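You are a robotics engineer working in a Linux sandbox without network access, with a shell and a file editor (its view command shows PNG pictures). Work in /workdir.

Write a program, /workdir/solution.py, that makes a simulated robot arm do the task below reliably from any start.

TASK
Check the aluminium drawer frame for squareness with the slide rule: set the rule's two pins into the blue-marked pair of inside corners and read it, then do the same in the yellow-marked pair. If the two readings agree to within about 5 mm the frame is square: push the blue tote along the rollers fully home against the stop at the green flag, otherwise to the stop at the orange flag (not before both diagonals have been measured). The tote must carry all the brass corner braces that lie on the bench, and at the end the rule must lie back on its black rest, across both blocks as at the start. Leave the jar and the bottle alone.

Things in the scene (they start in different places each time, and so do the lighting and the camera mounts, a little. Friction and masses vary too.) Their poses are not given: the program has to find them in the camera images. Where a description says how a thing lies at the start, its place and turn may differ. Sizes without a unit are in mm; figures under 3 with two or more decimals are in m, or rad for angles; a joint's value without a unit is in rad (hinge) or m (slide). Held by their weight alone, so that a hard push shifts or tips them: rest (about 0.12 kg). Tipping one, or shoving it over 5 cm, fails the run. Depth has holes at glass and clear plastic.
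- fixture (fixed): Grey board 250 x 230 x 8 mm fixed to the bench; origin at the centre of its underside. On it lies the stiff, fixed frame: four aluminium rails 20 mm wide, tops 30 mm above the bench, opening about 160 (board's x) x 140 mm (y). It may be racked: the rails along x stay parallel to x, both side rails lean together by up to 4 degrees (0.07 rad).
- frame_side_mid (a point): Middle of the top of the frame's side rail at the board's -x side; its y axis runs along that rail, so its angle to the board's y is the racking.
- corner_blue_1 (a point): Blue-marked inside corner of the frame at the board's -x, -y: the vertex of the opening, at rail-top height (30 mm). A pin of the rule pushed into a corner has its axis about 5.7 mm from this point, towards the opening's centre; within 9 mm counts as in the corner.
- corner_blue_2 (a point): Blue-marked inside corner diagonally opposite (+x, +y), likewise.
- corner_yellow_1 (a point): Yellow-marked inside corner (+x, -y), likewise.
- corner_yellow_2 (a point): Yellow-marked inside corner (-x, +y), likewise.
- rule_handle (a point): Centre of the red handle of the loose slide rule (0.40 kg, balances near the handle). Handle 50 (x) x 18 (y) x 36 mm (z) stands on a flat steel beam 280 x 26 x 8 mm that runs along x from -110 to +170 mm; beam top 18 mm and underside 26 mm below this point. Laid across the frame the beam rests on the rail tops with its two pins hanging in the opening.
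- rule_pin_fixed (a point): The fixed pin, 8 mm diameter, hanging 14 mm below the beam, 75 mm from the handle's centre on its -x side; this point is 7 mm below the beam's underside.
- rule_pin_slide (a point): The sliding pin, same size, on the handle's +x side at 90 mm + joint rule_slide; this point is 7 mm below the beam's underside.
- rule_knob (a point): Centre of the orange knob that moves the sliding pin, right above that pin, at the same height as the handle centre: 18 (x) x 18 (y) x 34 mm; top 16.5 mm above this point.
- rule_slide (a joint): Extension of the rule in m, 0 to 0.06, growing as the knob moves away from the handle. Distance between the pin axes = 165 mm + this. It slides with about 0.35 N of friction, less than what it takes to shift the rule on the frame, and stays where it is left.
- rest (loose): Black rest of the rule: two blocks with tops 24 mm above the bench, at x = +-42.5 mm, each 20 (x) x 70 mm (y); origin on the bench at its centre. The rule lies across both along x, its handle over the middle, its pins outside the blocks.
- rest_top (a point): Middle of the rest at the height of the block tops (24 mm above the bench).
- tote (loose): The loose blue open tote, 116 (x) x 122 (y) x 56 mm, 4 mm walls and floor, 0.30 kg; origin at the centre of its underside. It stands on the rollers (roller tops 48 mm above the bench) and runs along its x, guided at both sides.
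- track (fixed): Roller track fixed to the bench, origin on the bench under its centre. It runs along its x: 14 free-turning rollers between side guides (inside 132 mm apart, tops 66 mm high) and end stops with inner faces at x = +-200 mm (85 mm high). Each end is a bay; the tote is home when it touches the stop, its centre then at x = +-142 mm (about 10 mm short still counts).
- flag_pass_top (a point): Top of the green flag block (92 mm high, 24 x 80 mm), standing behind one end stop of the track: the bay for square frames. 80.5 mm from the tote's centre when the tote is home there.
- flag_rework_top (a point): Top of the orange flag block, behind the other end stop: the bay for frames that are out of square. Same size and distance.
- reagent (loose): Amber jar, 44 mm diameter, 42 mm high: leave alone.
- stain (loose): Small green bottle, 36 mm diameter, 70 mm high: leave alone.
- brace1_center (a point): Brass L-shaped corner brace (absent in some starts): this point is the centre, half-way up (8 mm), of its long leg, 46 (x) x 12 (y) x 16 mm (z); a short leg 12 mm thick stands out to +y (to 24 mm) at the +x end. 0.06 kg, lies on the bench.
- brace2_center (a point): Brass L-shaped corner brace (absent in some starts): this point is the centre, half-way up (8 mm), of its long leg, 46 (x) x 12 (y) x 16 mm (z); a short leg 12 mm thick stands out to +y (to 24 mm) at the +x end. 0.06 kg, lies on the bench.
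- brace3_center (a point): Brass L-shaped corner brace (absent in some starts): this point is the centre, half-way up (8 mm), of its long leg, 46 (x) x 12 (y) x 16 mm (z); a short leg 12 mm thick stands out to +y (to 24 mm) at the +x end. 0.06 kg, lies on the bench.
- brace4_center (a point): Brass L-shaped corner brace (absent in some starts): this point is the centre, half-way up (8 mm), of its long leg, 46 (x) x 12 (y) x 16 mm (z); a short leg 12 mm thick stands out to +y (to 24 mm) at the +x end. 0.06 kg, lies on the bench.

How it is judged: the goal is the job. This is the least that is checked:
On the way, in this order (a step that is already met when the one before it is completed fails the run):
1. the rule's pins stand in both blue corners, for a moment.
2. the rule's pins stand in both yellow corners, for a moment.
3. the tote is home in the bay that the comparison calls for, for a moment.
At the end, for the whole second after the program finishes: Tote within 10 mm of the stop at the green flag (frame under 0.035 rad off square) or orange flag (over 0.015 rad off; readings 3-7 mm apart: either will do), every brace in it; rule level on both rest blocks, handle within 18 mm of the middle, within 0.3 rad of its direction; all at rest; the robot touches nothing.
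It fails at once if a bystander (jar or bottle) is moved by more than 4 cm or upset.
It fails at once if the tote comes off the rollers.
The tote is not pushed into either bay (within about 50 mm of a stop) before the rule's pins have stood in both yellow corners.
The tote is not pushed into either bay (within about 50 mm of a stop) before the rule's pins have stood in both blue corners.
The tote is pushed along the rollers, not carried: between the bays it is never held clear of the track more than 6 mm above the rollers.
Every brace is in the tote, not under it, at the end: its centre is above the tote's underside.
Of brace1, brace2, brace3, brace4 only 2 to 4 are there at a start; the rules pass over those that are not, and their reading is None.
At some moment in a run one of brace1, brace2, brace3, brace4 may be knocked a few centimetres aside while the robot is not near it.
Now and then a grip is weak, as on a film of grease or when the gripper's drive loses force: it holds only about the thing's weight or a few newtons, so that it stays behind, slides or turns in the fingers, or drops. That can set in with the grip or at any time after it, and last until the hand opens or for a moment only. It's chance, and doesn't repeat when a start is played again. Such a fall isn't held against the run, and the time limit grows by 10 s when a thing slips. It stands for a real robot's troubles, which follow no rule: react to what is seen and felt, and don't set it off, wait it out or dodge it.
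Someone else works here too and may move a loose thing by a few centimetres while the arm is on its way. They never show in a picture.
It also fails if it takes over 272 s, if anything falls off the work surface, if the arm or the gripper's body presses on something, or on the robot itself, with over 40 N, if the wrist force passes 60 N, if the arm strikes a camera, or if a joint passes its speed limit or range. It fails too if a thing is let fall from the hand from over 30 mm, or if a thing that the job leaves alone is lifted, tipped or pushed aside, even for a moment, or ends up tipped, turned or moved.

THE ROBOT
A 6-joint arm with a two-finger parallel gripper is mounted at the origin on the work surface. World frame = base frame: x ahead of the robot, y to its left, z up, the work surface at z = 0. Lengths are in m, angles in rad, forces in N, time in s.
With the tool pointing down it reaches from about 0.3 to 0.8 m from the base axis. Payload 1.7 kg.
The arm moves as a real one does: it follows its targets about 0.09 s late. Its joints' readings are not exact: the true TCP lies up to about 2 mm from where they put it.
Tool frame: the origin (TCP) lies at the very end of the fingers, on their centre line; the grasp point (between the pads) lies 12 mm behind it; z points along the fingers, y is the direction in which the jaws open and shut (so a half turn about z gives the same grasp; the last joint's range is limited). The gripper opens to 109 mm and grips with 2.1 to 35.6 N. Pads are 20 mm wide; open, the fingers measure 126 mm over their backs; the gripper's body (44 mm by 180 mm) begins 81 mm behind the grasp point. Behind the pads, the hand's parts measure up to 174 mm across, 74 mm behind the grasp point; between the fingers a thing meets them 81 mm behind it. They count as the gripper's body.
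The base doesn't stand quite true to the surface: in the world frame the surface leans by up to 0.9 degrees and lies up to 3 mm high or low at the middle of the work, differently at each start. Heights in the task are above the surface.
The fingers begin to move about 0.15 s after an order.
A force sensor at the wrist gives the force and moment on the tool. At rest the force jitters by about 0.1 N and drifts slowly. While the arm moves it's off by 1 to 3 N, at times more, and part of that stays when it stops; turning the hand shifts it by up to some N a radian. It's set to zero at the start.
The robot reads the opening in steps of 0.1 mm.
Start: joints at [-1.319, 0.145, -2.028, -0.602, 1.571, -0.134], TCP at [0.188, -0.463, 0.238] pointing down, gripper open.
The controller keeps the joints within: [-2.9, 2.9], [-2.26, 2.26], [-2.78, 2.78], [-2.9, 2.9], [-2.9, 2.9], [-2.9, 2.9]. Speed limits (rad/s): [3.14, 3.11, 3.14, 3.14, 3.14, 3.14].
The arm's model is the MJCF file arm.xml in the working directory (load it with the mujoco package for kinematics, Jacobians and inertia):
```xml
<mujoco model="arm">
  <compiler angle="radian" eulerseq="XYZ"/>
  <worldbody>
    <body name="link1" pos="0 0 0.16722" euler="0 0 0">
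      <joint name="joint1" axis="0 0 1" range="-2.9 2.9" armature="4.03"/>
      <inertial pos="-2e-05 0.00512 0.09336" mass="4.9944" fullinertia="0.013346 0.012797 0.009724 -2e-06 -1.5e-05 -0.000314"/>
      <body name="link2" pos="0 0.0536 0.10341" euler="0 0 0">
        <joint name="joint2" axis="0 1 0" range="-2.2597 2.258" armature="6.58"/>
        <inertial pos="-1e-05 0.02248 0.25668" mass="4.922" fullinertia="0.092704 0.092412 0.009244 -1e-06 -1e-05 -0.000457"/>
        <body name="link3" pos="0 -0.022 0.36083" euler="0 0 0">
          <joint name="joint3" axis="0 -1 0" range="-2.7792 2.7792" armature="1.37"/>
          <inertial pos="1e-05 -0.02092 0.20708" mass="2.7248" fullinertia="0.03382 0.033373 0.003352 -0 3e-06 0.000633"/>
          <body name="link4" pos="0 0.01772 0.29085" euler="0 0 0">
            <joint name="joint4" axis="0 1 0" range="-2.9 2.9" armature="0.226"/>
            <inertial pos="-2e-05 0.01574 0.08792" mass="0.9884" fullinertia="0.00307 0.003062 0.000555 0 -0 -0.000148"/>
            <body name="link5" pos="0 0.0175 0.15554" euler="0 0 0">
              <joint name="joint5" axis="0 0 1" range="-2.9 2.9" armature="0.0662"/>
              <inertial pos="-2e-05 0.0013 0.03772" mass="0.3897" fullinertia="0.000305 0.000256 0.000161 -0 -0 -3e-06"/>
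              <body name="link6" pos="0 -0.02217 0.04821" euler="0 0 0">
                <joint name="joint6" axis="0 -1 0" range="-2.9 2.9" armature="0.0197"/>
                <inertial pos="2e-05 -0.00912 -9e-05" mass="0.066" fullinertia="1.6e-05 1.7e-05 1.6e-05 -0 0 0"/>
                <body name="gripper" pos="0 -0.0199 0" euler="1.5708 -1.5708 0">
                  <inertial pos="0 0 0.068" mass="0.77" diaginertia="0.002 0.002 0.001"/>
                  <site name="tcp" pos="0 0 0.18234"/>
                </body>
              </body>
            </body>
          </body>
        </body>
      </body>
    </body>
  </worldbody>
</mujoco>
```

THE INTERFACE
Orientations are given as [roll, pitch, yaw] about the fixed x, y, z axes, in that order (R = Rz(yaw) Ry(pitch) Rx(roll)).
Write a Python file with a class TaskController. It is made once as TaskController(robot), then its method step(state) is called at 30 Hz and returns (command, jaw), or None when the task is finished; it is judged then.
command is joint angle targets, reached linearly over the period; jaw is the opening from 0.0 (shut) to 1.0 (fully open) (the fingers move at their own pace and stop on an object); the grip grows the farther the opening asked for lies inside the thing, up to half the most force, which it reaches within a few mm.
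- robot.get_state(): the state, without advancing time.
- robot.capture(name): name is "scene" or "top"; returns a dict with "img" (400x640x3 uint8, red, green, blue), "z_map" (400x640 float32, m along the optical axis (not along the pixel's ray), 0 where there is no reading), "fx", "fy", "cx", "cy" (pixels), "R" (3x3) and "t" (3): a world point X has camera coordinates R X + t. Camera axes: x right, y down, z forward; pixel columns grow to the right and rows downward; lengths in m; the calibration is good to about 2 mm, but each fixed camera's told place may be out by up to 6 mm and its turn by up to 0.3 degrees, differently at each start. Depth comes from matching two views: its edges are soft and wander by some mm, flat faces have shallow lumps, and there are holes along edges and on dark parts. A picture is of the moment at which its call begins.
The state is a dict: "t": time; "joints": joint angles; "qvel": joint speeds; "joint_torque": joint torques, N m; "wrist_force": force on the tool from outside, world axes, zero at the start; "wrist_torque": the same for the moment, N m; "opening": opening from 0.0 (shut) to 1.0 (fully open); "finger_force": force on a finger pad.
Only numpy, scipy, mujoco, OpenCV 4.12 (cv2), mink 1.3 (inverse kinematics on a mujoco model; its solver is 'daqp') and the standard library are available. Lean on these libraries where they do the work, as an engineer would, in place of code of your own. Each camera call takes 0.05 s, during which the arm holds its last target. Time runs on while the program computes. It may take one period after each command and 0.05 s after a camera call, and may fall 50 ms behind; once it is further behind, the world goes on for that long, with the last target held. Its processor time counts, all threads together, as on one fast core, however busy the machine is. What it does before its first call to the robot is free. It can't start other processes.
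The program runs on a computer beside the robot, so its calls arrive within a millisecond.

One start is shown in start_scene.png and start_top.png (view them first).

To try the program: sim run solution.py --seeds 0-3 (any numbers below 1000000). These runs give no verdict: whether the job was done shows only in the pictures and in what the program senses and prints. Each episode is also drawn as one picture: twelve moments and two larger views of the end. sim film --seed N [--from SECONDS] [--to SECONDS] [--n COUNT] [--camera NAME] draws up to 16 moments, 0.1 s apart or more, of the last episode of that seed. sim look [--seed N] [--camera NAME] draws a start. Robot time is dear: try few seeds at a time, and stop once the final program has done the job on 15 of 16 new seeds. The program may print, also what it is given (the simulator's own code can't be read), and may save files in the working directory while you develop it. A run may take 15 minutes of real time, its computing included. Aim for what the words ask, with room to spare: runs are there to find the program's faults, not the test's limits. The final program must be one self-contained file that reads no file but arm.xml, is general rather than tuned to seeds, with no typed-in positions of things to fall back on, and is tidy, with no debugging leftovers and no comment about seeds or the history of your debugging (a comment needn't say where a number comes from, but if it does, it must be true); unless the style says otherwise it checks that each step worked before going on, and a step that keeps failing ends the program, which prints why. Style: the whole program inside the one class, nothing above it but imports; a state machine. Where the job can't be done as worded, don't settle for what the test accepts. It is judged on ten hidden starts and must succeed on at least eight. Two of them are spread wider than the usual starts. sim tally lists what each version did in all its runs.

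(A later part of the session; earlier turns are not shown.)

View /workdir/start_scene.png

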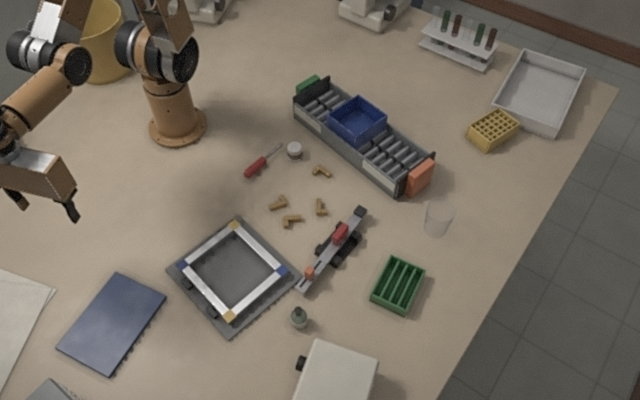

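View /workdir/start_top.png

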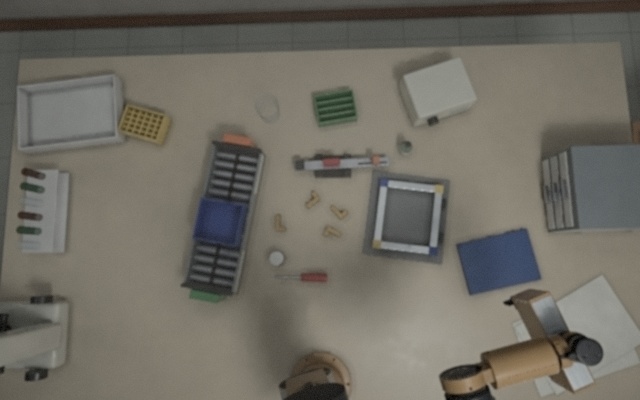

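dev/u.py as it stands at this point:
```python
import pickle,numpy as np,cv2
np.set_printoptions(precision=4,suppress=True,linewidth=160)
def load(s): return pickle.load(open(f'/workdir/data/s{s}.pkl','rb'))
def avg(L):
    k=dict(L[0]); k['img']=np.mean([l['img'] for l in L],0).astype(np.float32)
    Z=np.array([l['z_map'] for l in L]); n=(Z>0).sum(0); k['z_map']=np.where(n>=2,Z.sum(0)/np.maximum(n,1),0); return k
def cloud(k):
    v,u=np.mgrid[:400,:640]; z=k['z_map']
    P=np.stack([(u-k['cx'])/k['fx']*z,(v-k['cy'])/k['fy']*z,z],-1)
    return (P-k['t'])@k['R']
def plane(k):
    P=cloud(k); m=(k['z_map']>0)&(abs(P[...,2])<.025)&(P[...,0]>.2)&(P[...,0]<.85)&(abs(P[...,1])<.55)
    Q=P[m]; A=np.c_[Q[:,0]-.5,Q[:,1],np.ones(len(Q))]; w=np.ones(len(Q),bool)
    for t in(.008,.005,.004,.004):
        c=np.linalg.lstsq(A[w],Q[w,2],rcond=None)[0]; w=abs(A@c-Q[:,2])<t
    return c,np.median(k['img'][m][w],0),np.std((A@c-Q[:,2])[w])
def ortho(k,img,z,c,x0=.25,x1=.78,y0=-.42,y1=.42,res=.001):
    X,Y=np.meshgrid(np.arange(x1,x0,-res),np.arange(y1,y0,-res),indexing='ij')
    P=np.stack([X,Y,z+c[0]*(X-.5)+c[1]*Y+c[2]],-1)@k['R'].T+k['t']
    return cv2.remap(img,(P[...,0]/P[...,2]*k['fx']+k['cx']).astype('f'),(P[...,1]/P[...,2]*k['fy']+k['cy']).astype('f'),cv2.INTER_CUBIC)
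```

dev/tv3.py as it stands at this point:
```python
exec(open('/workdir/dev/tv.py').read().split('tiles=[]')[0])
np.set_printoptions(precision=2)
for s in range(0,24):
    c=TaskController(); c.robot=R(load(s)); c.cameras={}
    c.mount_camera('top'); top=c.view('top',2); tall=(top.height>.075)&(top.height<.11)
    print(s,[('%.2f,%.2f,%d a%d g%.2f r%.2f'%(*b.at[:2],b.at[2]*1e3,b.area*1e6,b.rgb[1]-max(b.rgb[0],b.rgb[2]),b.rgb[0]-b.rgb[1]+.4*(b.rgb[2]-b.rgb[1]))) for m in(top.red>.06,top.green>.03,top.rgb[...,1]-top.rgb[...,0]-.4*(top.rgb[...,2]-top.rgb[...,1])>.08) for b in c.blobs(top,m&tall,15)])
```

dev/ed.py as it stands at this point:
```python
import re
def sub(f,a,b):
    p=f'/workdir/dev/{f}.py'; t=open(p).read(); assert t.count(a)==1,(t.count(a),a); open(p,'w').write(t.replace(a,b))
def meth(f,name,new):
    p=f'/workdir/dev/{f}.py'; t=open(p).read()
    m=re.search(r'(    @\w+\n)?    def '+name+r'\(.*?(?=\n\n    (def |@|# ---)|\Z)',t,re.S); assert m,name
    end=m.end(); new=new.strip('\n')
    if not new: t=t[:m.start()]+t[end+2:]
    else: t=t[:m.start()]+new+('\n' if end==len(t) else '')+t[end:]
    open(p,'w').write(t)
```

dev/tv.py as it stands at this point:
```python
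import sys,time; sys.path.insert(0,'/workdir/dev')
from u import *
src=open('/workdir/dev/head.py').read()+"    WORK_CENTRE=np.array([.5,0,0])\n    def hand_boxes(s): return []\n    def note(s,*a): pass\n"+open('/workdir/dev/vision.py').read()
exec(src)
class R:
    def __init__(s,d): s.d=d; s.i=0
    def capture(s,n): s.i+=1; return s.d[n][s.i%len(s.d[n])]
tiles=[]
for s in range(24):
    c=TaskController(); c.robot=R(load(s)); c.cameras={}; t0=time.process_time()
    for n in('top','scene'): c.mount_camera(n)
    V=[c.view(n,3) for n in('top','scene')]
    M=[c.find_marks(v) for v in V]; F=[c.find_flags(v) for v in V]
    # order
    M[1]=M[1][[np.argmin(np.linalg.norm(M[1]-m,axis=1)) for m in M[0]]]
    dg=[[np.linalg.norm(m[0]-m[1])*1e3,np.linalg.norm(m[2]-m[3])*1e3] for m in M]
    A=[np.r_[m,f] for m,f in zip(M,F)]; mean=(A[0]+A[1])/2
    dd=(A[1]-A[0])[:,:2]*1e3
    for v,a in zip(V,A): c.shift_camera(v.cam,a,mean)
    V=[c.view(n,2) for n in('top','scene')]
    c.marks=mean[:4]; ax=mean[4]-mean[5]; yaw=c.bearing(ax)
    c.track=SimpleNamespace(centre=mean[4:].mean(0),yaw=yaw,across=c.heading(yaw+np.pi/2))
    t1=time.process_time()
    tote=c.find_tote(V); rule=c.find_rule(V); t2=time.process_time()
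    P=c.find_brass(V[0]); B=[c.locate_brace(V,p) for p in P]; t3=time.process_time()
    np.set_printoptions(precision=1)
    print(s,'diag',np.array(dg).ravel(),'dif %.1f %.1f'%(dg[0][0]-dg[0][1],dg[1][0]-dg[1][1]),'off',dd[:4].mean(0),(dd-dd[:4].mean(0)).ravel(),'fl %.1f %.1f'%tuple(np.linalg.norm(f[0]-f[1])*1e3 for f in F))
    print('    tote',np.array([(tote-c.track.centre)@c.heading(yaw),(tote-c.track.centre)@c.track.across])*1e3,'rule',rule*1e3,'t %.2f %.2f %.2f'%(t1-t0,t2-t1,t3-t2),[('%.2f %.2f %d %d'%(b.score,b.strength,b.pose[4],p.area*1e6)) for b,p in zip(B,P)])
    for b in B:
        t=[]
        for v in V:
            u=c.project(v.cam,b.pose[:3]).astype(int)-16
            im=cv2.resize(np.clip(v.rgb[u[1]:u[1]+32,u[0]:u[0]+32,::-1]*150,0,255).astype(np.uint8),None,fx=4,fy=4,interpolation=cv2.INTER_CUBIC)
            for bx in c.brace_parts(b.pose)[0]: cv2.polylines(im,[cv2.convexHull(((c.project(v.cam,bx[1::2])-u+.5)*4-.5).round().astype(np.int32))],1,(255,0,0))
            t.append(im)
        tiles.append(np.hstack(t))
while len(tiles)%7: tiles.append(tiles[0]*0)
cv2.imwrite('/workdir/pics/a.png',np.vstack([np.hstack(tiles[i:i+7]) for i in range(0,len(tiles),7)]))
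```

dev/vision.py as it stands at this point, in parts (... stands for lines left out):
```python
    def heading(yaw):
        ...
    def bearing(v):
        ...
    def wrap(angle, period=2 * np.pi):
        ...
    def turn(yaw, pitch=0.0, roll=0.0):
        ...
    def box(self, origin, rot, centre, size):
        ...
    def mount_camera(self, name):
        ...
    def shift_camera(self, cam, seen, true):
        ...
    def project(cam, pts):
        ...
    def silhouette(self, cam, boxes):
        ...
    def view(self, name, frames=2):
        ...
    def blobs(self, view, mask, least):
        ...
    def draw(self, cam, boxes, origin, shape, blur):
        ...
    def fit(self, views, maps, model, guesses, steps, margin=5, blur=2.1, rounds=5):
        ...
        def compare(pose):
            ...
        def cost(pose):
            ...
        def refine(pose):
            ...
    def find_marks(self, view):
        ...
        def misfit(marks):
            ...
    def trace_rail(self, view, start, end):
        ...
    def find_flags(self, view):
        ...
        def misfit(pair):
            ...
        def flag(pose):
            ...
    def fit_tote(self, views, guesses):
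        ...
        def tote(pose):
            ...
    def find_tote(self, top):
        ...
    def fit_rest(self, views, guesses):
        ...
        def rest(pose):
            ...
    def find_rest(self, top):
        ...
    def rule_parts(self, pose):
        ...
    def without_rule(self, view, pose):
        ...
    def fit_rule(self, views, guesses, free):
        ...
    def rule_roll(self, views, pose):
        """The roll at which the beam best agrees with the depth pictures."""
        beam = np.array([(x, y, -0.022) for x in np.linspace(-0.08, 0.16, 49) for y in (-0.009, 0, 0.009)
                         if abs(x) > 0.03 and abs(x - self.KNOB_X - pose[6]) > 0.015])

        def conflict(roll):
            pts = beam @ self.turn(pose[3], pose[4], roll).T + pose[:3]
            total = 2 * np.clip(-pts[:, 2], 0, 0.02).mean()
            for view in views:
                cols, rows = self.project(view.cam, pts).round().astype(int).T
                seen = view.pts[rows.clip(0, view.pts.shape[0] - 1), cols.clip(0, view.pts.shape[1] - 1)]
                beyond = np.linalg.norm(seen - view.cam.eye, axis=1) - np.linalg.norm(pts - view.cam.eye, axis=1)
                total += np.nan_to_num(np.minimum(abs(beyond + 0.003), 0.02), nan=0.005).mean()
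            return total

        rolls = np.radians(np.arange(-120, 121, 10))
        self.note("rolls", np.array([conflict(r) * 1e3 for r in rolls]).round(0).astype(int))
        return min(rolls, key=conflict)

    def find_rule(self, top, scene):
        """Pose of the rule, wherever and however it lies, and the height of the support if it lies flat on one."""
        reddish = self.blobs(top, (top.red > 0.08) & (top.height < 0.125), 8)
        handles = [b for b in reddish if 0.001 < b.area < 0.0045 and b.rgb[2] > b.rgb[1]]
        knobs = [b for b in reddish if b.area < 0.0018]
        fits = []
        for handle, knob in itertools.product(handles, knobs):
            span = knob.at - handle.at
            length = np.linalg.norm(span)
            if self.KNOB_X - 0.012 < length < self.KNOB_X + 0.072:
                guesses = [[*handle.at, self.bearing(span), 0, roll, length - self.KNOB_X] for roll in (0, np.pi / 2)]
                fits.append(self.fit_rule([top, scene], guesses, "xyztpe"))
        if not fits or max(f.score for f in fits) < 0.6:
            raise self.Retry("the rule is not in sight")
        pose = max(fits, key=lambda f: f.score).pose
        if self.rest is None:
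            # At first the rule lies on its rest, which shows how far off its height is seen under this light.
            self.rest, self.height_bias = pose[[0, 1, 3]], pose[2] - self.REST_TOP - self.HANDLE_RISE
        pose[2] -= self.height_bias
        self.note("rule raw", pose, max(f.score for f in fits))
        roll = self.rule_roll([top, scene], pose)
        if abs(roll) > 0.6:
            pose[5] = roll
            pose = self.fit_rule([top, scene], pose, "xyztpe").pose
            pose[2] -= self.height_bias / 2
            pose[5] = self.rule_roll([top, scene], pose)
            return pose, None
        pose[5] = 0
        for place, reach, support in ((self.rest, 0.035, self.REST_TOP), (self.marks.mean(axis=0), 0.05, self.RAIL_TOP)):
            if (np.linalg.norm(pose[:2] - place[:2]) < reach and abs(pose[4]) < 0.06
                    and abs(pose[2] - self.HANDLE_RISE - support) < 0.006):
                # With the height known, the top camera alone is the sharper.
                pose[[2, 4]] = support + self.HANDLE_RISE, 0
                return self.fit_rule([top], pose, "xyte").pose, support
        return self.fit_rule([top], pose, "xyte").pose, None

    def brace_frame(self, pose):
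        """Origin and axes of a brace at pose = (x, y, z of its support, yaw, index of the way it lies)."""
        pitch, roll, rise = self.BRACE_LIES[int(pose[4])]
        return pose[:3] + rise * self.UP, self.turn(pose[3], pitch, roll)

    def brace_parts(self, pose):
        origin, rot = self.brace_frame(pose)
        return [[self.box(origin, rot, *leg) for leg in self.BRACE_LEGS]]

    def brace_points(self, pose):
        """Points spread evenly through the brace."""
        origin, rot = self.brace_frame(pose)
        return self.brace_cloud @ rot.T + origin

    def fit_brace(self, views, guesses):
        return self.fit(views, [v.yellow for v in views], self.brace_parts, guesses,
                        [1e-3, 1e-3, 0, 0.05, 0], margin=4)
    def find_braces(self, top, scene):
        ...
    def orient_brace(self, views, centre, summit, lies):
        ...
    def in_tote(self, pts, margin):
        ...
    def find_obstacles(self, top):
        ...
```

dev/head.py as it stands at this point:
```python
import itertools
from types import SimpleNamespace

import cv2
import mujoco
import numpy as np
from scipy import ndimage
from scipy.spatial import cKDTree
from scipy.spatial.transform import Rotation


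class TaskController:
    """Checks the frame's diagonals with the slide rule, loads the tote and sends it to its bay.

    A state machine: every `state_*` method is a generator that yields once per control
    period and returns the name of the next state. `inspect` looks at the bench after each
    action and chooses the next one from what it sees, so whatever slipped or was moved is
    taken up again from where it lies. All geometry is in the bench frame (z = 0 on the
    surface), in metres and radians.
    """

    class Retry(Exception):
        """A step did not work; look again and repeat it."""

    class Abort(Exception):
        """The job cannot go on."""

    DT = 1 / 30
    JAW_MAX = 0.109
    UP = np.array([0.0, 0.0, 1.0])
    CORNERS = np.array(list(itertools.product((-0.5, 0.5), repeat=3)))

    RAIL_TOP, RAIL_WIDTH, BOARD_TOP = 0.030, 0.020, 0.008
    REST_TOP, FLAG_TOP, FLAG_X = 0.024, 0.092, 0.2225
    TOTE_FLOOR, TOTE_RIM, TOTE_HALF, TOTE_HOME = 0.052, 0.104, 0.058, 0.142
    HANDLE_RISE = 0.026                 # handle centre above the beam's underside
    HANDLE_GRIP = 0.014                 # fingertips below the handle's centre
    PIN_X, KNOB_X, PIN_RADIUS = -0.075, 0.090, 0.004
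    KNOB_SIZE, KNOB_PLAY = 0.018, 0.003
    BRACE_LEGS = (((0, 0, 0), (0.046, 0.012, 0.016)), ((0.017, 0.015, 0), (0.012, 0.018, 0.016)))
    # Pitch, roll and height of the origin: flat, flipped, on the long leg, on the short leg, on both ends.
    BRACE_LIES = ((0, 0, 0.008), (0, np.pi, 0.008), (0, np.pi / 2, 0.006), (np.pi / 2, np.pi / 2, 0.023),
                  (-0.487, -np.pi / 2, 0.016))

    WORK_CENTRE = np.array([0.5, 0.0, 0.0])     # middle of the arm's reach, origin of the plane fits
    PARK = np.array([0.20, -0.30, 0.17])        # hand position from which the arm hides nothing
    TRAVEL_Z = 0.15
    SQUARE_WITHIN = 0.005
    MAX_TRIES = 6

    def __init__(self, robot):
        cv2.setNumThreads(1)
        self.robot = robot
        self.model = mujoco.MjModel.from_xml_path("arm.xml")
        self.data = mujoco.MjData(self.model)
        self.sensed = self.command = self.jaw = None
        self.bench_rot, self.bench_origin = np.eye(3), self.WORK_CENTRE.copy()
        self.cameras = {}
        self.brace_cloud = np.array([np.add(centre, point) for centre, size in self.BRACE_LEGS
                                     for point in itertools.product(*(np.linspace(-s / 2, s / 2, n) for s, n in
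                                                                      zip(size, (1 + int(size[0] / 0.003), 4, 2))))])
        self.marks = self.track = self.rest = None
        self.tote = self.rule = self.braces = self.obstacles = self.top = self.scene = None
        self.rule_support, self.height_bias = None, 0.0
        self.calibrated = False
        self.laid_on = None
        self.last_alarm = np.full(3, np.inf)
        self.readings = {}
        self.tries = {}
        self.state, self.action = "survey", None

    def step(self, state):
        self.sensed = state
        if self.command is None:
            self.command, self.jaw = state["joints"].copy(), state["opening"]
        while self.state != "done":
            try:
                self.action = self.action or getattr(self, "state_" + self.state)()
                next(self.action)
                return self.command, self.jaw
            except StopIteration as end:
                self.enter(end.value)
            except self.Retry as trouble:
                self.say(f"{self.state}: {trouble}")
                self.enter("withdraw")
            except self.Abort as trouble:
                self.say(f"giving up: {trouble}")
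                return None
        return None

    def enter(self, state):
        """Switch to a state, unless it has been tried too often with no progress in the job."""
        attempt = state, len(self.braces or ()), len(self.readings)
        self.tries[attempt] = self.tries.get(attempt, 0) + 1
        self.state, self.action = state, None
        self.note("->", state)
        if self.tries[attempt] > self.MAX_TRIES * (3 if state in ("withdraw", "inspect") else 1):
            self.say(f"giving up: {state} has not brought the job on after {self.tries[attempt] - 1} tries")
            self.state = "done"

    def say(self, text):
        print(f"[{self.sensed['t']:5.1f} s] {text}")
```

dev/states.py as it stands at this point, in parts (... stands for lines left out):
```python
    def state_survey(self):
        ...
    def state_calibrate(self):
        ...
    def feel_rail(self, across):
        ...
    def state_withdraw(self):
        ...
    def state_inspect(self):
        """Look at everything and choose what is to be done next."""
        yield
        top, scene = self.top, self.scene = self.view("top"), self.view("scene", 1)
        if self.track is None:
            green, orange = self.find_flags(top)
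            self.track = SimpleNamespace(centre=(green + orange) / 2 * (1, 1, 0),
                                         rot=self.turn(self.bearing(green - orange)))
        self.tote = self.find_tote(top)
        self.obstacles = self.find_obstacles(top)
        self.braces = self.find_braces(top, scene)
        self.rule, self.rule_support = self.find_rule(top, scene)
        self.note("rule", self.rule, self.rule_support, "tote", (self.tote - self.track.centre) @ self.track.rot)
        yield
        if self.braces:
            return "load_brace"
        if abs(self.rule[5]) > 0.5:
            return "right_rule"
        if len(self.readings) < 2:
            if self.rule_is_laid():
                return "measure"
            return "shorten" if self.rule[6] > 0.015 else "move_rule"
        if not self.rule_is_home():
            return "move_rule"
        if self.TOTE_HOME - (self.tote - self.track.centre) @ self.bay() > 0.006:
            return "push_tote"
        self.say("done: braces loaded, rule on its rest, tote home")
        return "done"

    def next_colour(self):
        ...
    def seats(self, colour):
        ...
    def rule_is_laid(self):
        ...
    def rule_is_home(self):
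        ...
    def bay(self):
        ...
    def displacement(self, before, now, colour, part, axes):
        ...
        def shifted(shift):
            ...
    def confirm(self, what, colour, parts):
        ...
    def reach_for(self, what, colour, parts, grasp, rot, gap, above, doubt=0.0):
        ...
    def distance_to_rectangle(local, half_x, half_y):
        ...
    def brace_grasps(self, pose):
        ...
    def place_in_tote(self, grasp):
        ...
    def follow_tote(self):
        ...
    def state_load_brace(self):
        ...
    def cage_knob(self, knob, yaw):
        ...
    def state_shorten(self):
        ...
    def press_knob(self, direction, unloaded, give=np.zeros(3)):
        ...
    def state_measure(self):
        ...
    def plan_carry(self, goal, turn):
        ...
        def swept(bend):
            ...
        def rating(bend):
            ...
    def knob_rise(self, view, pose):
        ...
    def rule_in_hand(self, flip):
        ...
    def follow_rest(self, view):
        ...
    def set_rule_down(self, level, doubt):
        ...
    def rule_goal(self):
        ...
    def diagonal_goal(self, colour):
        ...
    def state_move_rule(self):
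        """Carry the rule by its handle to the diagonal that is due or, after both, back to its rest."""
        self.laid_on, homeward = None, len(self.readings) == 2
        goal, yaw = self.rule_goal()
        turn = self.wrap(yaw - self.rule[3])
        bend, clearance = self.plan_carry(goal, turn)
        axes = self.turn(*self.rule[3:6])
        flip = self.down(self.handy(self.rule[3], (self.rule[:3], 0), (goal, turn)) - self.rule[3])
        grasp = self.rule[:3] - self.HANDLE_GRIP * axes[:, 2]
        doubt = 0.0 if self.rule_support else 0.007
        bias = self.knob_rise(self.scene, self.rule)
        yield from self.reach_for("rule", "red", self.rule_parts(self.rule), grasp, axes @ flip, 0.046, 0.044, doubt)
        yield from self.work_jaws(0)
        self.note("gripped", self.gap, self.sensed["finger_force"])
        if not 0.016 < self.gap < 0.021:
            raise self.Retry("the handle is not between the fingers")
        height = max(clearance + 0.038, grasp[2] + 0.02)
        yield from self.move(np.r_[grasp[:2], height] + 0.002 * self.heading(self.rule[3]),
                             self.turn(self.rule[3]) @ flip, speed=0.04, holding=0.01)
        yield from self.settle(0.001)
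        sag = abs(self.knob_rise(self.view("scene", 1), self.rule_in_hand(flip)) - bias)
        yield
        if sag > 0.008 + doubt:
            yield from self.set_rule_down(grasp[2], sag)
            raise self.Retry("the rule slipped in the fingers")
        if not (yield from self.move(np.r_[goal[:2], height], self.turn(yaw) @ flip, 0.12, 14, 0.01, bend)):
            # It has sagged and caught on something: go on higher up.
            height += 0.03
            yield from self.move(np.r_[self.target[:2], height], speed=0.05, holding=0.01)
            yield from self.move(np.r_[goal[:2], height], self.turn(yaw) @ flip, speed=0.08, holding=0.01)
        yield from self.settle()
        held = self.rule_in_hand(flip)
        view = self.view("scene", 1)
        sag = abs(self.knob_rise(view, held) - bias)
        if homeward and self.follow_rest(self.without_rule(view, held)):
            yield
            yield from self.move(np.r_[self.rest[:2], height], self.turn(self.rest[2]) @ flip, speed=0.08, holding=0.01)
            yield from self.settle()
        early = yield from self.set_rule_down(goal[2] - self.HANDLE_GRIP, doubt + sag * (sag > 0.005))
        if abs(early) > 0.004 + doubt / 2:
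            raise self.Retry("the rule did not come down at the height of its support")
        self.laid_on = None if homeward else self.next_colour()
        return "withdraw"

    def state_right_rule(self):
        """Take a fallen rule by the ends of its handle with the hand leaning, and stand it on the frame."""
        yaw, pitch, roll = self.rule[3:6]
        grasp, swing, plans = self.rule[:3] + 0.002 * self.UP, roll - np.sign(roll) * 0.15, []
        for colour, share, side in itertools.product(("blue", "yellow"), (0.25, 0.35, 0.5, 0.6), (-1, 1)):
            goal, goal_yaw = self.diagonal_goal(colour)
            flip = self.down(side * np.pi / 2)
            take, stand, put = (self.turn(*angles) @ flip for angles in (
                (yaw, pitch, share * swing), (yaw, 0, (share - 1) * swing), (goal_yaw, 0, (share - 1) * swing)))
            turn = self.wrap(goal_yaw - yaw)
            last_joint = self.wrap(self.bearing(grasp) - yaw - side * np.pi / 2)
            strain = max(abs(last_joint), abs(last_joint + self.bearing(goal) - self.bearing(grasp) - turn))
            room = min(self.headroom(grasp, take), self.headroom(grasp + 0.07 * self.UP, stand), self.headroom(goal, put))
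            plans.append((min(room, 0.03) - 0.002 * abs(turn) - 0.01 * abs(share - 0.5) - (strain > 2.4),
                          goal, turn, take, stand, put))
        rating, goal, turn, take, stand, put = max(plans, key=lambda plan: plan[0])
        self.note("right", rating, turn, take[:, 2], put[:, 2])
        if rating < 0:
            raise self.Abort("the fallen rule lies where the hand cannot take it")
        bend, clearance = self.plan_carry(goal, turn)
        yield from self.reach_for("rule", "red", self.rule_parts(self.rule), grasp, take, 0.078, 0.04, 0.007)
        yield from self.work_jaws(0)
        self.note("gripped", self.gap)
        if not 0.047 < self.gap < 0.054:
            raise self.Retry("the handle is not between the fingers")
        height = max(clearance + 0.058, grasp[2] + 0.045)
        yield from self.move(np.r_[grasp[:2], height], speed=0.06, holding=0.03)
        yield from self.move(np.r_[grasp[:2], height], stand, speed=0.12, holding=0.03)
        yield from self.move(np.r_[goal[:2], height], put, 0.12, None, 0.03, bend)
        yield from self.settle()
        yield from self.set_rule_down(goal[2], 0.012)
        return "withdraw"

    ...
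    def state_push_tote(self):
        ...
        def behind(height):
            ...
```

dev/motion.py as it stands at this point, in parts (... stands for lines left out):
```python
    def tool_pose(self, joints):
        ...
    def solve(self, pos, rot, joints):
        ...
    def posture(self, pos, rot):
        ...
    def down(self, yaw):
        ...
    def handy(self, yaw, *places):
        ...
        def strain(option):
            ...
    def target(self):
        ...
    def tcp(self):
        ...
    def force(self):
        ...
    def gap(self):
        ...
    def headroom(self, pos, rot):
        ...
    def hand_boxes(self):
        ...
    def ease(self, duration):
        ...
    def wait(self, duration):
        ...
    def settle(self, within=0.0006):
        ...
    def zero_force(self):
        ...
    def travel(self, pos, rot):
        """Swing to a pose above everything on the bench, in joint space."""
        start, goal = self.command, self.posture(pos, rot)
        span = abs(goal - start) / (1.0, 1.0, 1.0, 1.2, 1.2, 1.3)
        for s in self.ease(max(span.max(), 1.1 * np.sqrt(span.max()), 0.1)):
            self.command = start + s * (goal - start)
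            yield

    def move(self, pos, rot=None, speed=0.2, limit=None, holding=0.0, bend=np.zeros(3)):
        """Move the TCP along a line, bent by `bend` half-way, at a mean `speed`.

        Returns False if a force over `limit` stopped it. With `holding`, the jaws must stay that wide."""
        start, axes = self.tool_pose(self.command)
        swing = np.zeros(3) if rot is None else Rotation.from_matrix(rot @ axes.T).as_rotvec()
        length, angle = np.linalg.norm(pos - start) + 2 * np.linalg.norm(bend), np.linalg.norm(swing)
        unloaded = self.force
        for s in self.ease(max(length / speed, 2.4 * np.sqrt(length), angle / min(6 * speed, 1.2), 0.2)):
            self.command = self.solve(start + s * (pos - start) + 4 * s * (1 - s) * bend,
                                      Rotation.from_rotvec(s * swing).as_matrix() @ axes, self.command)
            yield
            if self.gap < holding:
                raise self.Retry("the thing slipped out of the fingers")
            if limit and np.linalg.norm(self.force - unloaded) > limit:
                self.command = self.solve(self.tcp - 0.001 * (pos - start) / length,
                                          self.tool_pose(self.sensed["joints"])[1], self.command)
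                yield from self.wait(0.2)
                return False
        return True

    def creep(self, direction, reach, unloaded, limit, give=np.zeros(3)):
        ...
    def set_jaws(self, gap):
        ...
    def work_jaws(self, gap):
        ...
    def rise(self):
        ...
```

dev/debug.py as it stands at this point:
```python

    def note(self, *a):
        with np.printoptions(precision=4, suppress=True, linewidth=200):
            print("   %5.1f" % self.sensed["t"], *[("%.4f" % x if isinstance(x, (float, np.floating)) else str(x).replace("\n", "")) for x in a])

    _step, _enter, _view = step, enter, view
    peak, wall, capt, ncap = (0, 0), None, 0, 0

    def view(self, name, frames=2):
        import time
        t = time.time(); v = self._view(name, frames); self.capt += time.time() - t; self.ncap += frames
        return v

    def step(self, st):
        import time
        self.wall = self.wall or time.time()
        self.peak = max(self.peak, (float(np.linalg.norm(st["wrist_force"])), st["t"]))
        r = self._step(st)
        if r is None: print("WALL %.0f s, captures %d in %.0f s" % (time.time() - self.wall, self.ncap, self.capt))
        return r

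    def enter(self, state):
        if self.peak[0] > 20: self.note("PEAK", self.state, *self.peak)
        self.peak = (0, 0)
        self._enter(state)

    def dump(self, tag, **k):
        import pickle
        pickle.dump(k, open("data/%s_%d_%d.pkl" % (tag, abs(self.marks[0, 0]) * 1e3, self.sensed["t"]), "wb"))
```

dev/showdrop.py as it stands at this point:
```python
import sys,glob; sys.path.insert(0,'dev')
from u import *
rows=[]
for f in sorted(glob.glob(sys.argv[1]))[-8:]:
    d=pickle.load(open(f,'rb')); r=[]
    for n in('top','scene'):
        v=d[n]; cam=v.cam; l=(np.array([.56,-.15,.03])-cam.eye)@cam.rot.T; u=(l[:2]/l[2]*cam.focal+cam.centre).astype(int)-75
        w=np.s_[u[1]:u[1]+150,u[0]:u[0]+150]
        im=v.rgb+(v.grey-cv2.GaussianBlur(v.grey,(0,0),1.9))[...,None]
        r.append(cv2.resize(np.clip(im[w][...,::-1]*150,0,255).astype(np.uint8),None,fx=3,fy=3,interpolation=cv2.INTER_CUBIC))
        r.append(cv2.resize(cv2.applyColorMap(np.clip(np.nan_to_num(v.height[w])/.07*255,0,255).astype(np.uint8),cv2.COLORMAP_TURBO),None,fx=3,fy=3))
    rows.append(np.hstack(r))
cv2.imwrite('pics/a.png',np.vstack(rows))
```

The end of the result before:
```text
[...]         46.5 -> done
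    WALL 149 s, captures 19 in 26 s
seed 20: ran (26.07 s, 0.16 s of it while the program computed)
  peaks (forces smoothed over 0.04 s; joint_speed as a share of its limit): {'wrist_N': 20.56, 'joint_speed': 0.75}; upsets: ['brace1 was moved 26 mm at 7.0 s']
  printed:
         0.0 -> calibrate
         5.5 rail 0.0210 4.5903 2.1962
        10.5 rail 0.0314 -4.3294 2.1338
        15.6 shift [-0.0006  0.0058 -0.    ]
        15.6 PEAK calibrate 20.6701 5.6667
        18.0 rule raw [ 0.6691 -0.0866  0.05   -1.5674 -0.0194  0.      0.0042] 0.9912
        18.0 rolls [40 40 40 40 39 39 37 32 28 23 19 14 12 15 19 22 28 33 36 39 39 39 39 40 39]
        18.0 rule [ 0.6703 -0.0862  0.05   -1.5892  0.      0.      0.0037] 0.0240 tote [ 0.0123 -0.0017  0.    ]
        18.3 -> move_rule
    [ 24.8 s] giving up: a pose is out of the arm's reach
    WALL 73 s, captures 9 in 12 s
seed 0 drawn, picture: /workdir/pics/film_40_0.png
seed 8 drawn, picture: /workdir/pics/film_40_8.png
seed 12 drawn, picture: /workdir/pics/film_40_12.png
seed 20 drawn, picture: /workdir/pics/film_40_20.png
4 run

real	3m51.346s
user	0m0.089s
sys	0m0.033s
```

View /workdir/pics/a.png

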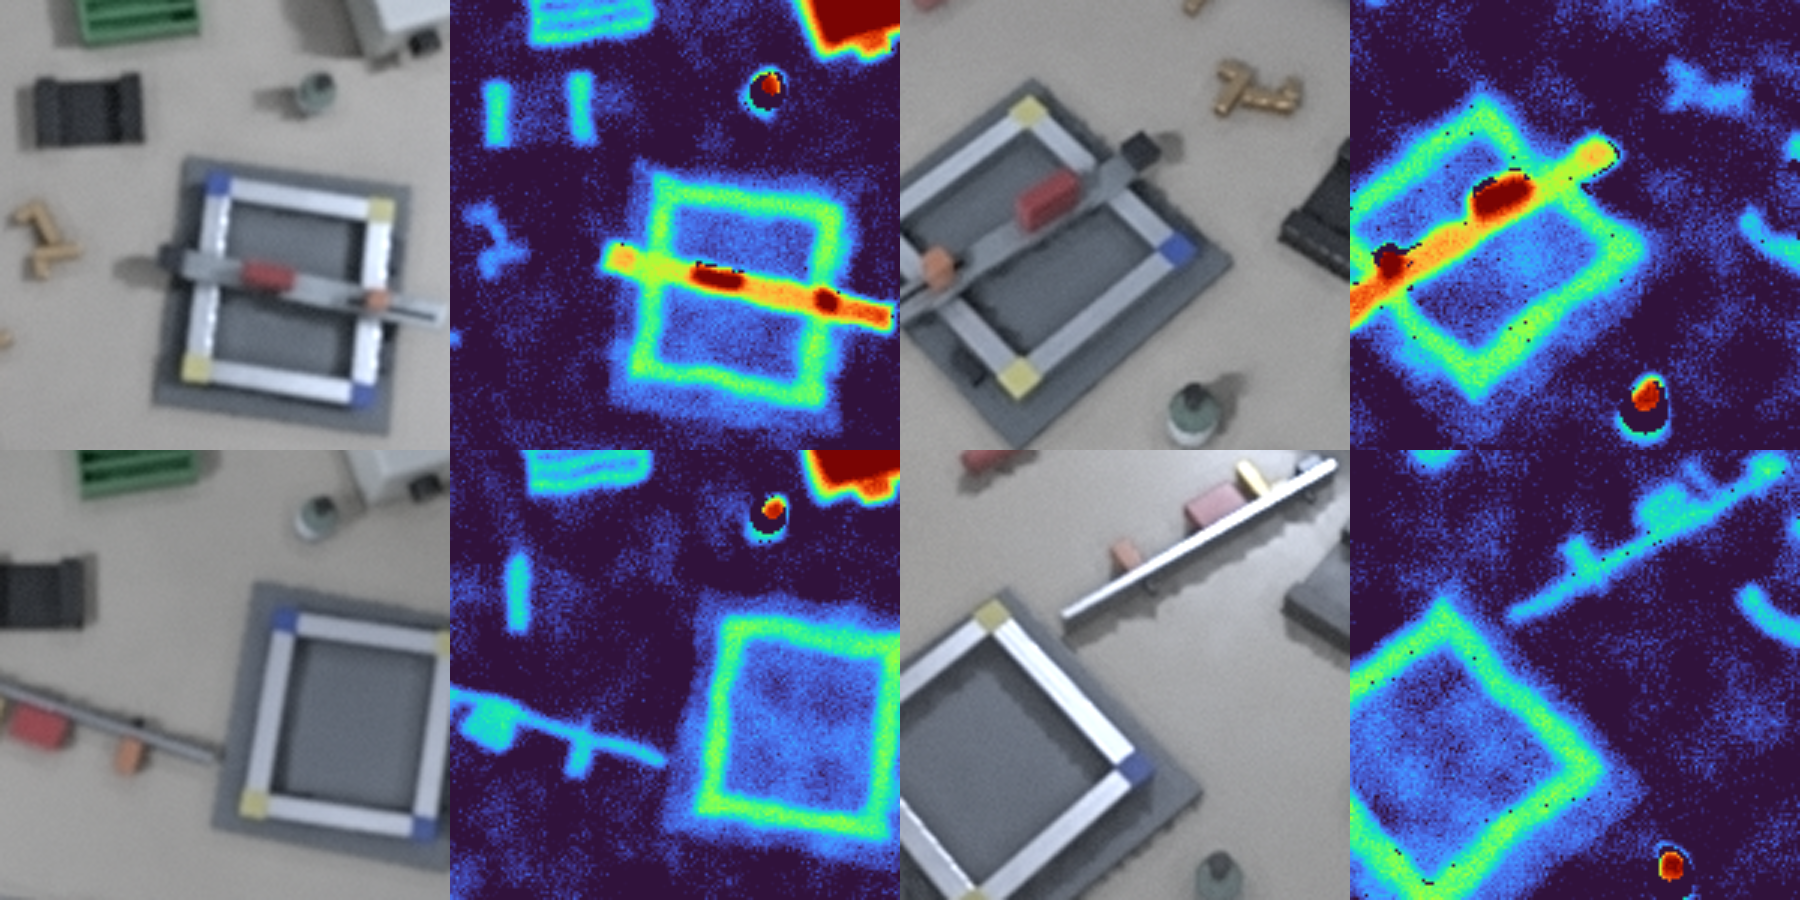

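```bash
cd /workdir; cat > dev/off.py <<'E'
import sys,time,glob; sys.path.insert(0,'/workdir/dev'); import os; os.chdir('/workdir')
from u import *
exec(''.join(open(f'dev/{f}.py').read() for f in('head','states','motion','vision'))+"\n    def note(s,*a): s.loud and print(*a)\n    loud=False\n")
class R:
    def __init__(s,d): s.d=d; s.i=0
    def capture(s,n): s.i+=1; return s.d[n][s.i%len(s.d[n])]
def start(s):
    d=load(s); c=TaskController(R(d)); c.sensed=d['st']; c.command=d['st']['joints']
    for _ in c.state_survey(): pass
    c.calibrated=True
    g=c.state_inspect()
    try:
        while 1: next(g)
    except StopIteration as e: c.nxt=e.value
    return c
def dumped(f):
    d=pickle.load(open(f,'rb')); c=TaskController(None); c.marks=d.get('marks'); c.rest=d['rest']; c.height_bias=d.get('bias',-.002); return c,d
E
cat > dev/t4.py <<'E'
exec(open('/workdir/dev/off.py').read())
def line(c,views,pose):
    A=[]
    for v in views:
        l=(v.pts[v.clear&(v.height>.01)]-pose[:3])@c.turn(*pose[3:6])
        m=(abs(l[:,1])<.005)&(abs(l[:,2]+.018)<.016)&(l[:,0]>-.078)&(l[:,0]<.16)&(abs(l[:,0])>.036)&(abs(l[:,0]-.09-pose[6])>.02)
        A.append(l[m])
    o=[]
    for l in A+[np.vstack(A)]:
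        b,a=np.polyfit(l[:,0],l[:,2]+.018,1); o+=[(pose[2]+a)*1e3,(pose[4]-b)*1e3]
    return np.array(o)
np.set_printoptions(precision=1); O=[]
for s in range(24):
    c=start(s); o=line(c,[c.top,c.scene],c.rule); O.append(o); print(s,c.nxt,len(c.braces),c.rule_support,o,'%.1f'%(c.height_bias*1e3))
print(np.mean(O,0),np.std(O,0))
for f in sorted(glob.glob('data/drop*')+glob.glob('data/top_*')):
    c,d=dumped(f); p,s=c.find_rule(d['top'],d['scene']); print(f,s,p[[2,4,5]]*1e3,line(c,[d['top'],d['scene']],p) if p[5]==0 else '')
E
python dev/t4.py
```

```text
0 load_brace 2 0.024 [50.8 -0.2 51.3 20.8 51.  10.6] -4.6
1 load_brace 4 0.024 [ 46.9 -23.5  51.7  -6.7  49.4 -15.1] -3.3
2 load_brace 3 0.024 [47.8 -8.2 51.8 21.  49.8  6.3] -0.4
3 load_brace 3 0.024 [48.5 -2.1 48.6  7.7 48.5  3.7] 1.7
4 load_brace 2 0.024 [49.   6.5 49.1 -1.5 49.1  1.9] -1.4
5 load_brace 3 0.024 [49.5 28.  50.8 -4.2 50.2 11.1] -7.0
6 load_brace 2 0.024 [ 50.2 -13.5  50.9   6.3  50.5  -3.5] -1.0
7 load_brace 2 0.024 [48.5  2.4 53.1 29.3 51.1 16.7] -1.0
8 load_brace 2 0.024 [48.9  2.9 48.6 -4.2 48.7 -1.2] 0.0
9 load_brace 2 0.024 [48.2  3.3 50.2  9.6 49.3  6.5] -4.2
10 load_brace 3 0.024 [47.8  2.6 51.6 17.4 49.8 10. ] -3.7
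11 load_brace 3 0.024 [ 49.    7.5  49.7 -11.8  49.4  -4.8] -1.4
12 load_brace 3 0.024 [51.3 15.1 48.8  0.5 50.   7.6] -0.1
13 load_brace 4 0.024 [50.  -0.8 49.6  6.6 49.8  3.9] -1.7
14 load_brace 4 0.024 [48.  -9.8 50.6 16.7 49.4  4.8] 1.4
15 load_brace 4 0.024 [ 49.2 -12.   50.   13.4  49.7   2.9] -1.9
16 load_brace 4 0.024 [49.7  5.9 52.5 28.  51.2 18. ] -0.6
17 load_brace 2 0.024 [47.6 -9.1 50.8  3.5 49.2 -5.2] -5.7
18 load_brace 2 0.024 [48.  -5.4 51.7 25.6 50.  10.7] 1.6
19 load_brace 3 0.024 [49.6 -8.1 52.2  9.5 50.9  1. ] -1.7
20 load_brace 4 0.024 [49.3 -8.3 49.  11.3 49.1  3.7] 1.4
21 load_brace 2 0.024 [48.9  3.3 50.4 26.4 49.7 16.3] -0.8
22 load_brace 4 0.024 [48.5  5.1 48.4 -0.6 48.5  1.9] -0.6
23 load_brace 2 0.024 [ 50.4 -12.   50.1  -4.2  50.2  -7.2] -1.9
[49.  -1.3 50.5  9.2 49.8  4.2] [ 1.  10.4  1.3 11.8  0.8  7.8]
data/drop_549_25.pkl None [ 53.5 -27.7   0. ] [ 52.6 -26.9  53.  -22.2  52.9 -23.8]
data/drop_571_26.pkl None [  50.6 -101.9    0. ] [  46.6 -114.2   47.7 -112.2   47.1 -113. ]
data/drop_601_26.pkl None [ 58.8 -90.4   0. ] [  59.5  -94.9   58.  -114.4   58.5 -107.4]
data/drop_613_25.pkl None [  48.  -118.4    0. ] [  48.6 -129.3   47.3 -116.2   47.9 -123. ]
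data/top_549_29.pkl None [  19.6  -26.1 1396.3] 
data/top_549_47.pkl 0.03 [56.  0.  0.] [55.1  2.1 53.7  6.1 54.2  5.3]
data/top_549_57.pkl 0.03 [56.  0.  0.] [ 54.6  -0.8  52.7 -16.3  53.5 -10.2]
data/top_601_30.pkl None [ 58.8 -70.1   0. ] [ 60.6 -90.2  59.4 -79.   59.9 -83.5]
data/top_601_46.pkl 0.03 [56.  0.  0.] [55.1  8.5 54.7 25.3 54.8 17.9]
data/top_613_30.pkl None [  18.    13.4 1221.7] 
data/top_613_45.pkl None [67.2 46.1  0. ] [62.9 65.9 63.9 84.4 63.3 74.7]
data/top_613_58.pkl 0.03 [56.  0.  0.] [56.1 11.4 56.3 10.8 56.2 11.1]
```

```bash
cd /workdir; python - <<'E'
import sys; sys.path.insert(0,'dev')
from ed import *
t=open('dev/vision.py').read()
a=t.index("        if self.rest is None:"); b=t.index("    def brace_frame")
t=t[:a]+'''        pose[5] = self.rule_roll([top, scene], pose)
        if abs(pose[5]) > self.FALLEN:
            pose = self.fit_rule([top, scene], pose, "xyztpe").pose
            pose[5] = self.rule_roll([top, scene], pose)
            return pose, None
        pose[5] = 0
        if self.rest is None:
            self.rest = pose[[0, 1, 3]]
        for _ in range(2):
            # Depth gives the height and pitch of the beam; with those, the top camera's colour gives the rest.
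            local = np.vstack([(v.pts[v.clear & (v.height > 0.008)] - pose[:3]) @ self.turn(*pose[3:6]) for v in (top, scene)])
            x, y, z = (local + (0, 0, 0.018)).T
            bare = ((abs(y) < 0.005) & (abs(z) < 0.018) & (x > -0.078) & (x < 0.160) & (abs(x) > 0.036)
                    & (abs(x - self.KNOB_X - pose[6]) > 0.020))
            if bare.sum() < 50:
                raise self.Retry("the rule's beam is not in sight")
            slope, rise = np.polyfit(x[bare], z[bare], 1)
            pose[[2, 4]] += rise, -slope
            pose = self.fit_rule([top], pose, "xyte").pose
        self.note("rule raw", pose, max(f.score for f in fits))
        for place, reach, support in ((self.rest, 0.04, self.REST_TOP), (self.marks.mean(axis=0), 0.05, self.RAIL_TOP)):
            if (np.linalg.norm(pose[:2] - place[:2]) < reach and abs(pose[4]) < 0.045
                    and abs(pose[2] - self.HANDLE_RISE - support) < 0.0045):
                pose[[2, 4]] = support + self.HANDLE_RISE, 0
                return pose, support
        return pose, None

'''+t[b:]
t=t.replace('''        self.note("rolls", np.array([conflict(r) * 1e3 for r in rolls]).round(0).astype(int))\n''','')
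open('dev/vision.py','w').write(t)
sub('head',"        self.rule_support, self.height_bias = None, 0.0\n","        self.rule_support = None\n")
sub('head',"    SQUARE_WITHIN","    FALLEN = 0.5                        # roll beyond which the rule counts as lying on its side\n    SQUARE_WITHIN")
sub('states','abs(self.rule[5]) > 0.5','abs(self.rule[5]) > self.FALLEN')
sub('states','doubt = 0.0 if self.rule_support else 0.007','doubt = 0.0 if self.rule_support else 0.004')
sub('states','take, 0.078, 0.04, 0.007)','take, 0.078, 0.04, 0.008)')
sub('states','grasp, swing, plans = self.rule[:3] + 0.002 * self.UP,','grasp, swing, plans = self.rule[:3],')
sub('motion','''        unloaded = self.force
        for s in self.ease(max(length / speed, 2.4 * np.sqrt(length), angle / min(6 * speed, 1.2), 0.2)):
            self.command = self.solve(start + s * (pos - start) + 4 * s * (1 - s) * bend,
                                      Rotation.from_rotvec(s * swing).as_matrix() @ axes, self.command)
            yield
''','''
        def waypoint(s, joints):
            return self.solve(start + s * (pos - start) + 4 * s * (1 - s) * bend,
                              Rotation.from_rotvec(s * swing).as_matrix() @ axes, joints)

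        route = [self.command]
        for s in np.linspace(0.2, 1, 5):
            route.append(waypoint(s, route[-1]))
        joint_time = 5 * abs(np.diff(route, axis=0)).max() / self.JOINT_SPEED
        unloaded = self.force
        for s in self.ease(max(length / speed, 2.4 * np.sqrt(length), angle / (6 * speed), joint_time, 0.2)):
            self.command = waypoint(s, self.command)
            yield
''')
sub('motion','''        span = abs(goal - start) / (1.0, 1.0, 1.0, 1.2, 1.2, 1.3)
        for s in self.ease(max(span.max(), 1.1 * np.sqrt(span.max()), 0.1)):''','''        duration = abs(goal - start).max() / self.JOINT_SPEED
        for s in self.ease(max(duration, 1.15 * np.sqrt(duration), 0.1)):''')
sub('head',"    TRAVEL_Z = 0.15\n","    TRAVEL_Z = 0.15\n    JOINT_SPEED = 1.1                   # mean over a move; the peak is 1.9 times this\n")
sub('debug','''        r = self._step(st)
''','''        self.fast = max(self.fast, (float(abs(st["qvel"]).max() / 3.14), st["t"], int(abs(st["qvel"]).argmax())))
        r = self._step(st)
''')
sub('debug','''        self.peak = (0, 0)
''','''        if self.fast[0] > .75: self.note("FAST", self.state, *self.fast)
        self.peak = self.fast = (0, 0)
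''')
sub('debug',"    peak, wall,","    fast = (0, 0)\n    peak, wall,")
E
cat > dev/t5.py <<'E'
exec(open('/workdir/dev/off.py').read())
np.set_printoptions(precision=3)
for f in sorted(glob.glob('data/drop*')+glob.glob('data/top_*')):
    c,d=dumped(f); p,s=c.find_rule(d['top'],d['scene']); print(f,s,p)
c0=start(12); tiles=[]
for f in ['data/drop_601_26.pkl','data/top_601_46.pkl']:
    c,d=dumped(f); c.track=c0.track; c.tote=c0.tote; c.loud=True
    B=c.find_braces(d['top'],d['scene']); c.obstacles=c.find_obstacles(d['top'])
    for b in B:
        g=max(c.brace_grasps(b),key=lambda g:g.rating); print(g.at,g.yaw-b[3],g.width,g.gap,g.room)
    for v in (d['top'],d['scene']):
        u=c.project(v.cam,B[0][:3]).astype(int)-30; im=v.rgb+(v.grey-cv2.GaussianBlur(v.grey,(0,0),1.9))[...,None]
        im=cv2.resize(np.clip(im[u[1]:u[1]+60,u[0]:u[0]+60,::-1]*150,0,255).astype(np.uint8),None,fx=6,fy=6,interpolation=cv2.INTER_CUBIC)
        for b in B:
          for bx in c.brace_parts(b)[0]: cv2.polylines(im,[cv2.convexHull(((c.project(v.cam,bx[np.argsort(bx[:,2])[4:]])-u+.5)*6-.5).round().astype(np.int32))],1,(255,0,0))
        tiles.append(im)
cv2.imwrite('pics/a.png',np.hstack(tiles))
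# braces against the track wall
rng=np.random.default_rng(0)
for s in (1,14,19):
    c=start(s); Rm=c.track.rot; side=-np.sign(Rm[1,1])
    l=(c.obstacles-c.track.centre)@Rm; l[:,1]*=side
    m=(abs(l[:,0])<.15)&(l[:,1]>.05)&(l[:,1]<.095)
    print('wall',[np.percentile(l[m&(l[:,2]>a)&(l[:,2]<b),1],[50,97]) for a,b in((.008,.015),(.02,.03),(.04,.06))])
    c.obstacles=c.obstacles[l[:,1]<.095]; out=[]
    for yaw in np.arange(0,6.28,.26):
        p=np.array([0,0,0,yaw,0.]); e=((c.brace_points(p)@Rm)[:,1]*side).min()
        p[:3]=c.tote*(1,1,0); p[:3]-=Rm[:,1]*((p[:3]-c.track.centre)@Rm[:,1]); p[:3]+=Rm[:,1]*side*(.076-e)
        t=time.process_time(); g=max(c.brace_grasps(p),key=lambda g:g.rating); t=time.process_time()-t; out.append('%d/%d/%d'%(g.room*1e3,np.degrees(g.yaw-yaw)+.5,g.width*1e3))
    print(out,t)
E
python dev/t5.py
```

View /workdir/pics/a.png

```text
data/drop_549_25.pkl None [ 0.605 -0.129  0.052 -1.85  -0.028  0.     0.007]
data/drop_571_26.pkl None [ 0.561 -0.119  0.047 -2.41  -0.107  0.     0.004]
data/drop_601_26.pkl None [ 0.622 -0.076  0.058 -1.925 -0.116  0.     0.009]
data/drop_613_25.pkl None [ 0.576 -0.138  0.048 -2.248 -0.123  0.     0.002]
data/top_549_29.pkl None [ 0.554  0.015  0.019 -2.169 -0.045  1.396  0.009]
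data/top_549_47.pkl 0.03 [ 0.485 -0.241  0.056 -2.287  0.     0.     0.009]
data/top_549_57.pkl 0.03 [ 0.483 -0.241  0.056 -2.304  0.     0.     0.009]
data/top_601_30.pkl None [ 0.508 -0.183  0.06  -1.793 -0.085  0.     0.013]
data/top_601_46.pkl 0.03 [ 0.514 -0.2    0.056 -2.572  0.     0.     0.012]
data/top_613_30.pkl None [ 0.513  0.032  0.016 -1.893 -0.008  1.571  0.001]
data/top_613_45.pkl None [ 0.517 -0.249  0.064 -2.589  0.077  0.     0.002]
data/top_613_58.pkl 0.03 [ 0.525 -0.262  0.056 -2.597  0.     0.     0.002]
brace [0.562 0.027 0.    3.834 1.   ] 0.7944562828164694 0.2566600421304755 0.0023925702700737573 0.01340155601501465
brace [0.539 0.024 0.    5.703 0.   ] 0.709179518603233 0.23504941230716167 0.0023925702700737573 0.01340155601501465
brace [0.449 0.084 0.    1.712 0.   ] 0.9877882259571182 0.22017161003773797 0.0011522895990813621 0.01307528018951416
[0.564 0.029 0.004] 0.0 0.01200000000000006 0.03400000000000006 0.01
[0.546 0.032 0.004] 1.5707963267948966 0.04600000000000008 0.06800000000000009 0.01
[0.45  0.079 0.004] 0.0 0.012000000000000042 0.034000000000000044 0.01
brace [0.557 0.026 0.    0.06  0.   ] 0.7301067342685832 0.24621843061957527 0.0023781393573837177 0.013773798942565918
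brace [0.539 0.024 0.    5.73  0.   ] 0.7076132009299738 0.2366861310392068 0.0023781393573837177 0.013773798942565918
brace [0.449 0.084 0.    1.706 0.   ] 0.9880635771658529 0.22012573374877947 0.001124113026860518 0.014185082912445069
[0.566 0.036 0.004] 0.0 0.030000000000000006 0.052000000000000005 0.01
[0.551 0.039 0.004] 1.5707963267948966 0.04600000000000006 0.06800000000000006 0.005241816961416764
[0.45  0.079 0.004] 0.0 0.012000000000000042 0.034000000000000044 0.01
wall [array([0.071, 0.074]), array([0.069, 0.073]), array([0.065, 0.071])]
['10/90/46', '4/90/46', '10/45/34', '7/0/12', '10/0/12', '10/0/12', '10/0/12', '10/0/12', '10/150/47', '10/120/54', '10/90/11', '10/90/12', '10/90/12', '10/90/12', '10/45/34', '10/30/26', '9/0/30', '10/0/29', '10/0/30', '10/0/30', '10/150/42', '10/135/47', '10/120/29', '10/90/46', '10/90/46'] 0.19187173999999985
wall [array([0.071, 0.094]), array([0.07 , 0.073]), array([0.065, 0.072])]
['9/90/46', '10/90/46', '10/45/34', '10/30/27', '9/0/12', '10/0/12', '10/0/12', '10/0/12', '10/165/17', '10/135/53', '5/90/11', '10/90/12', '10/90/12', '10/90/12', '3/90/12', '9/30/26', '10/0/30', '10/0/30', '10/0/30', '9/0/30', '7/0/30', '10/135/51', '10/120/29', '5/90/46', '9/90/46'] 0.1816039539999963
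wall [array([0.07 , 0.074]), array([0.069, 0.071]), array([0.064, 0.069])]
['10/90/46', '10/90/46', '10/45/34', '10/30/26', '10/0/12', '10/0/12', '10/0/12', '10/0/12', '7/0/12', '10/135/53', '8/90/11', '10/90/12', '10/90/12', '10/90/12', '6/90/12', '10/45/34', '10/0/30', '10/0/30', '10/0/30', '10/0/30', '10/0/30', '10/135/51', '10/120/29', '4/90/45', '10/90/46'] 0.18813869299999908
```

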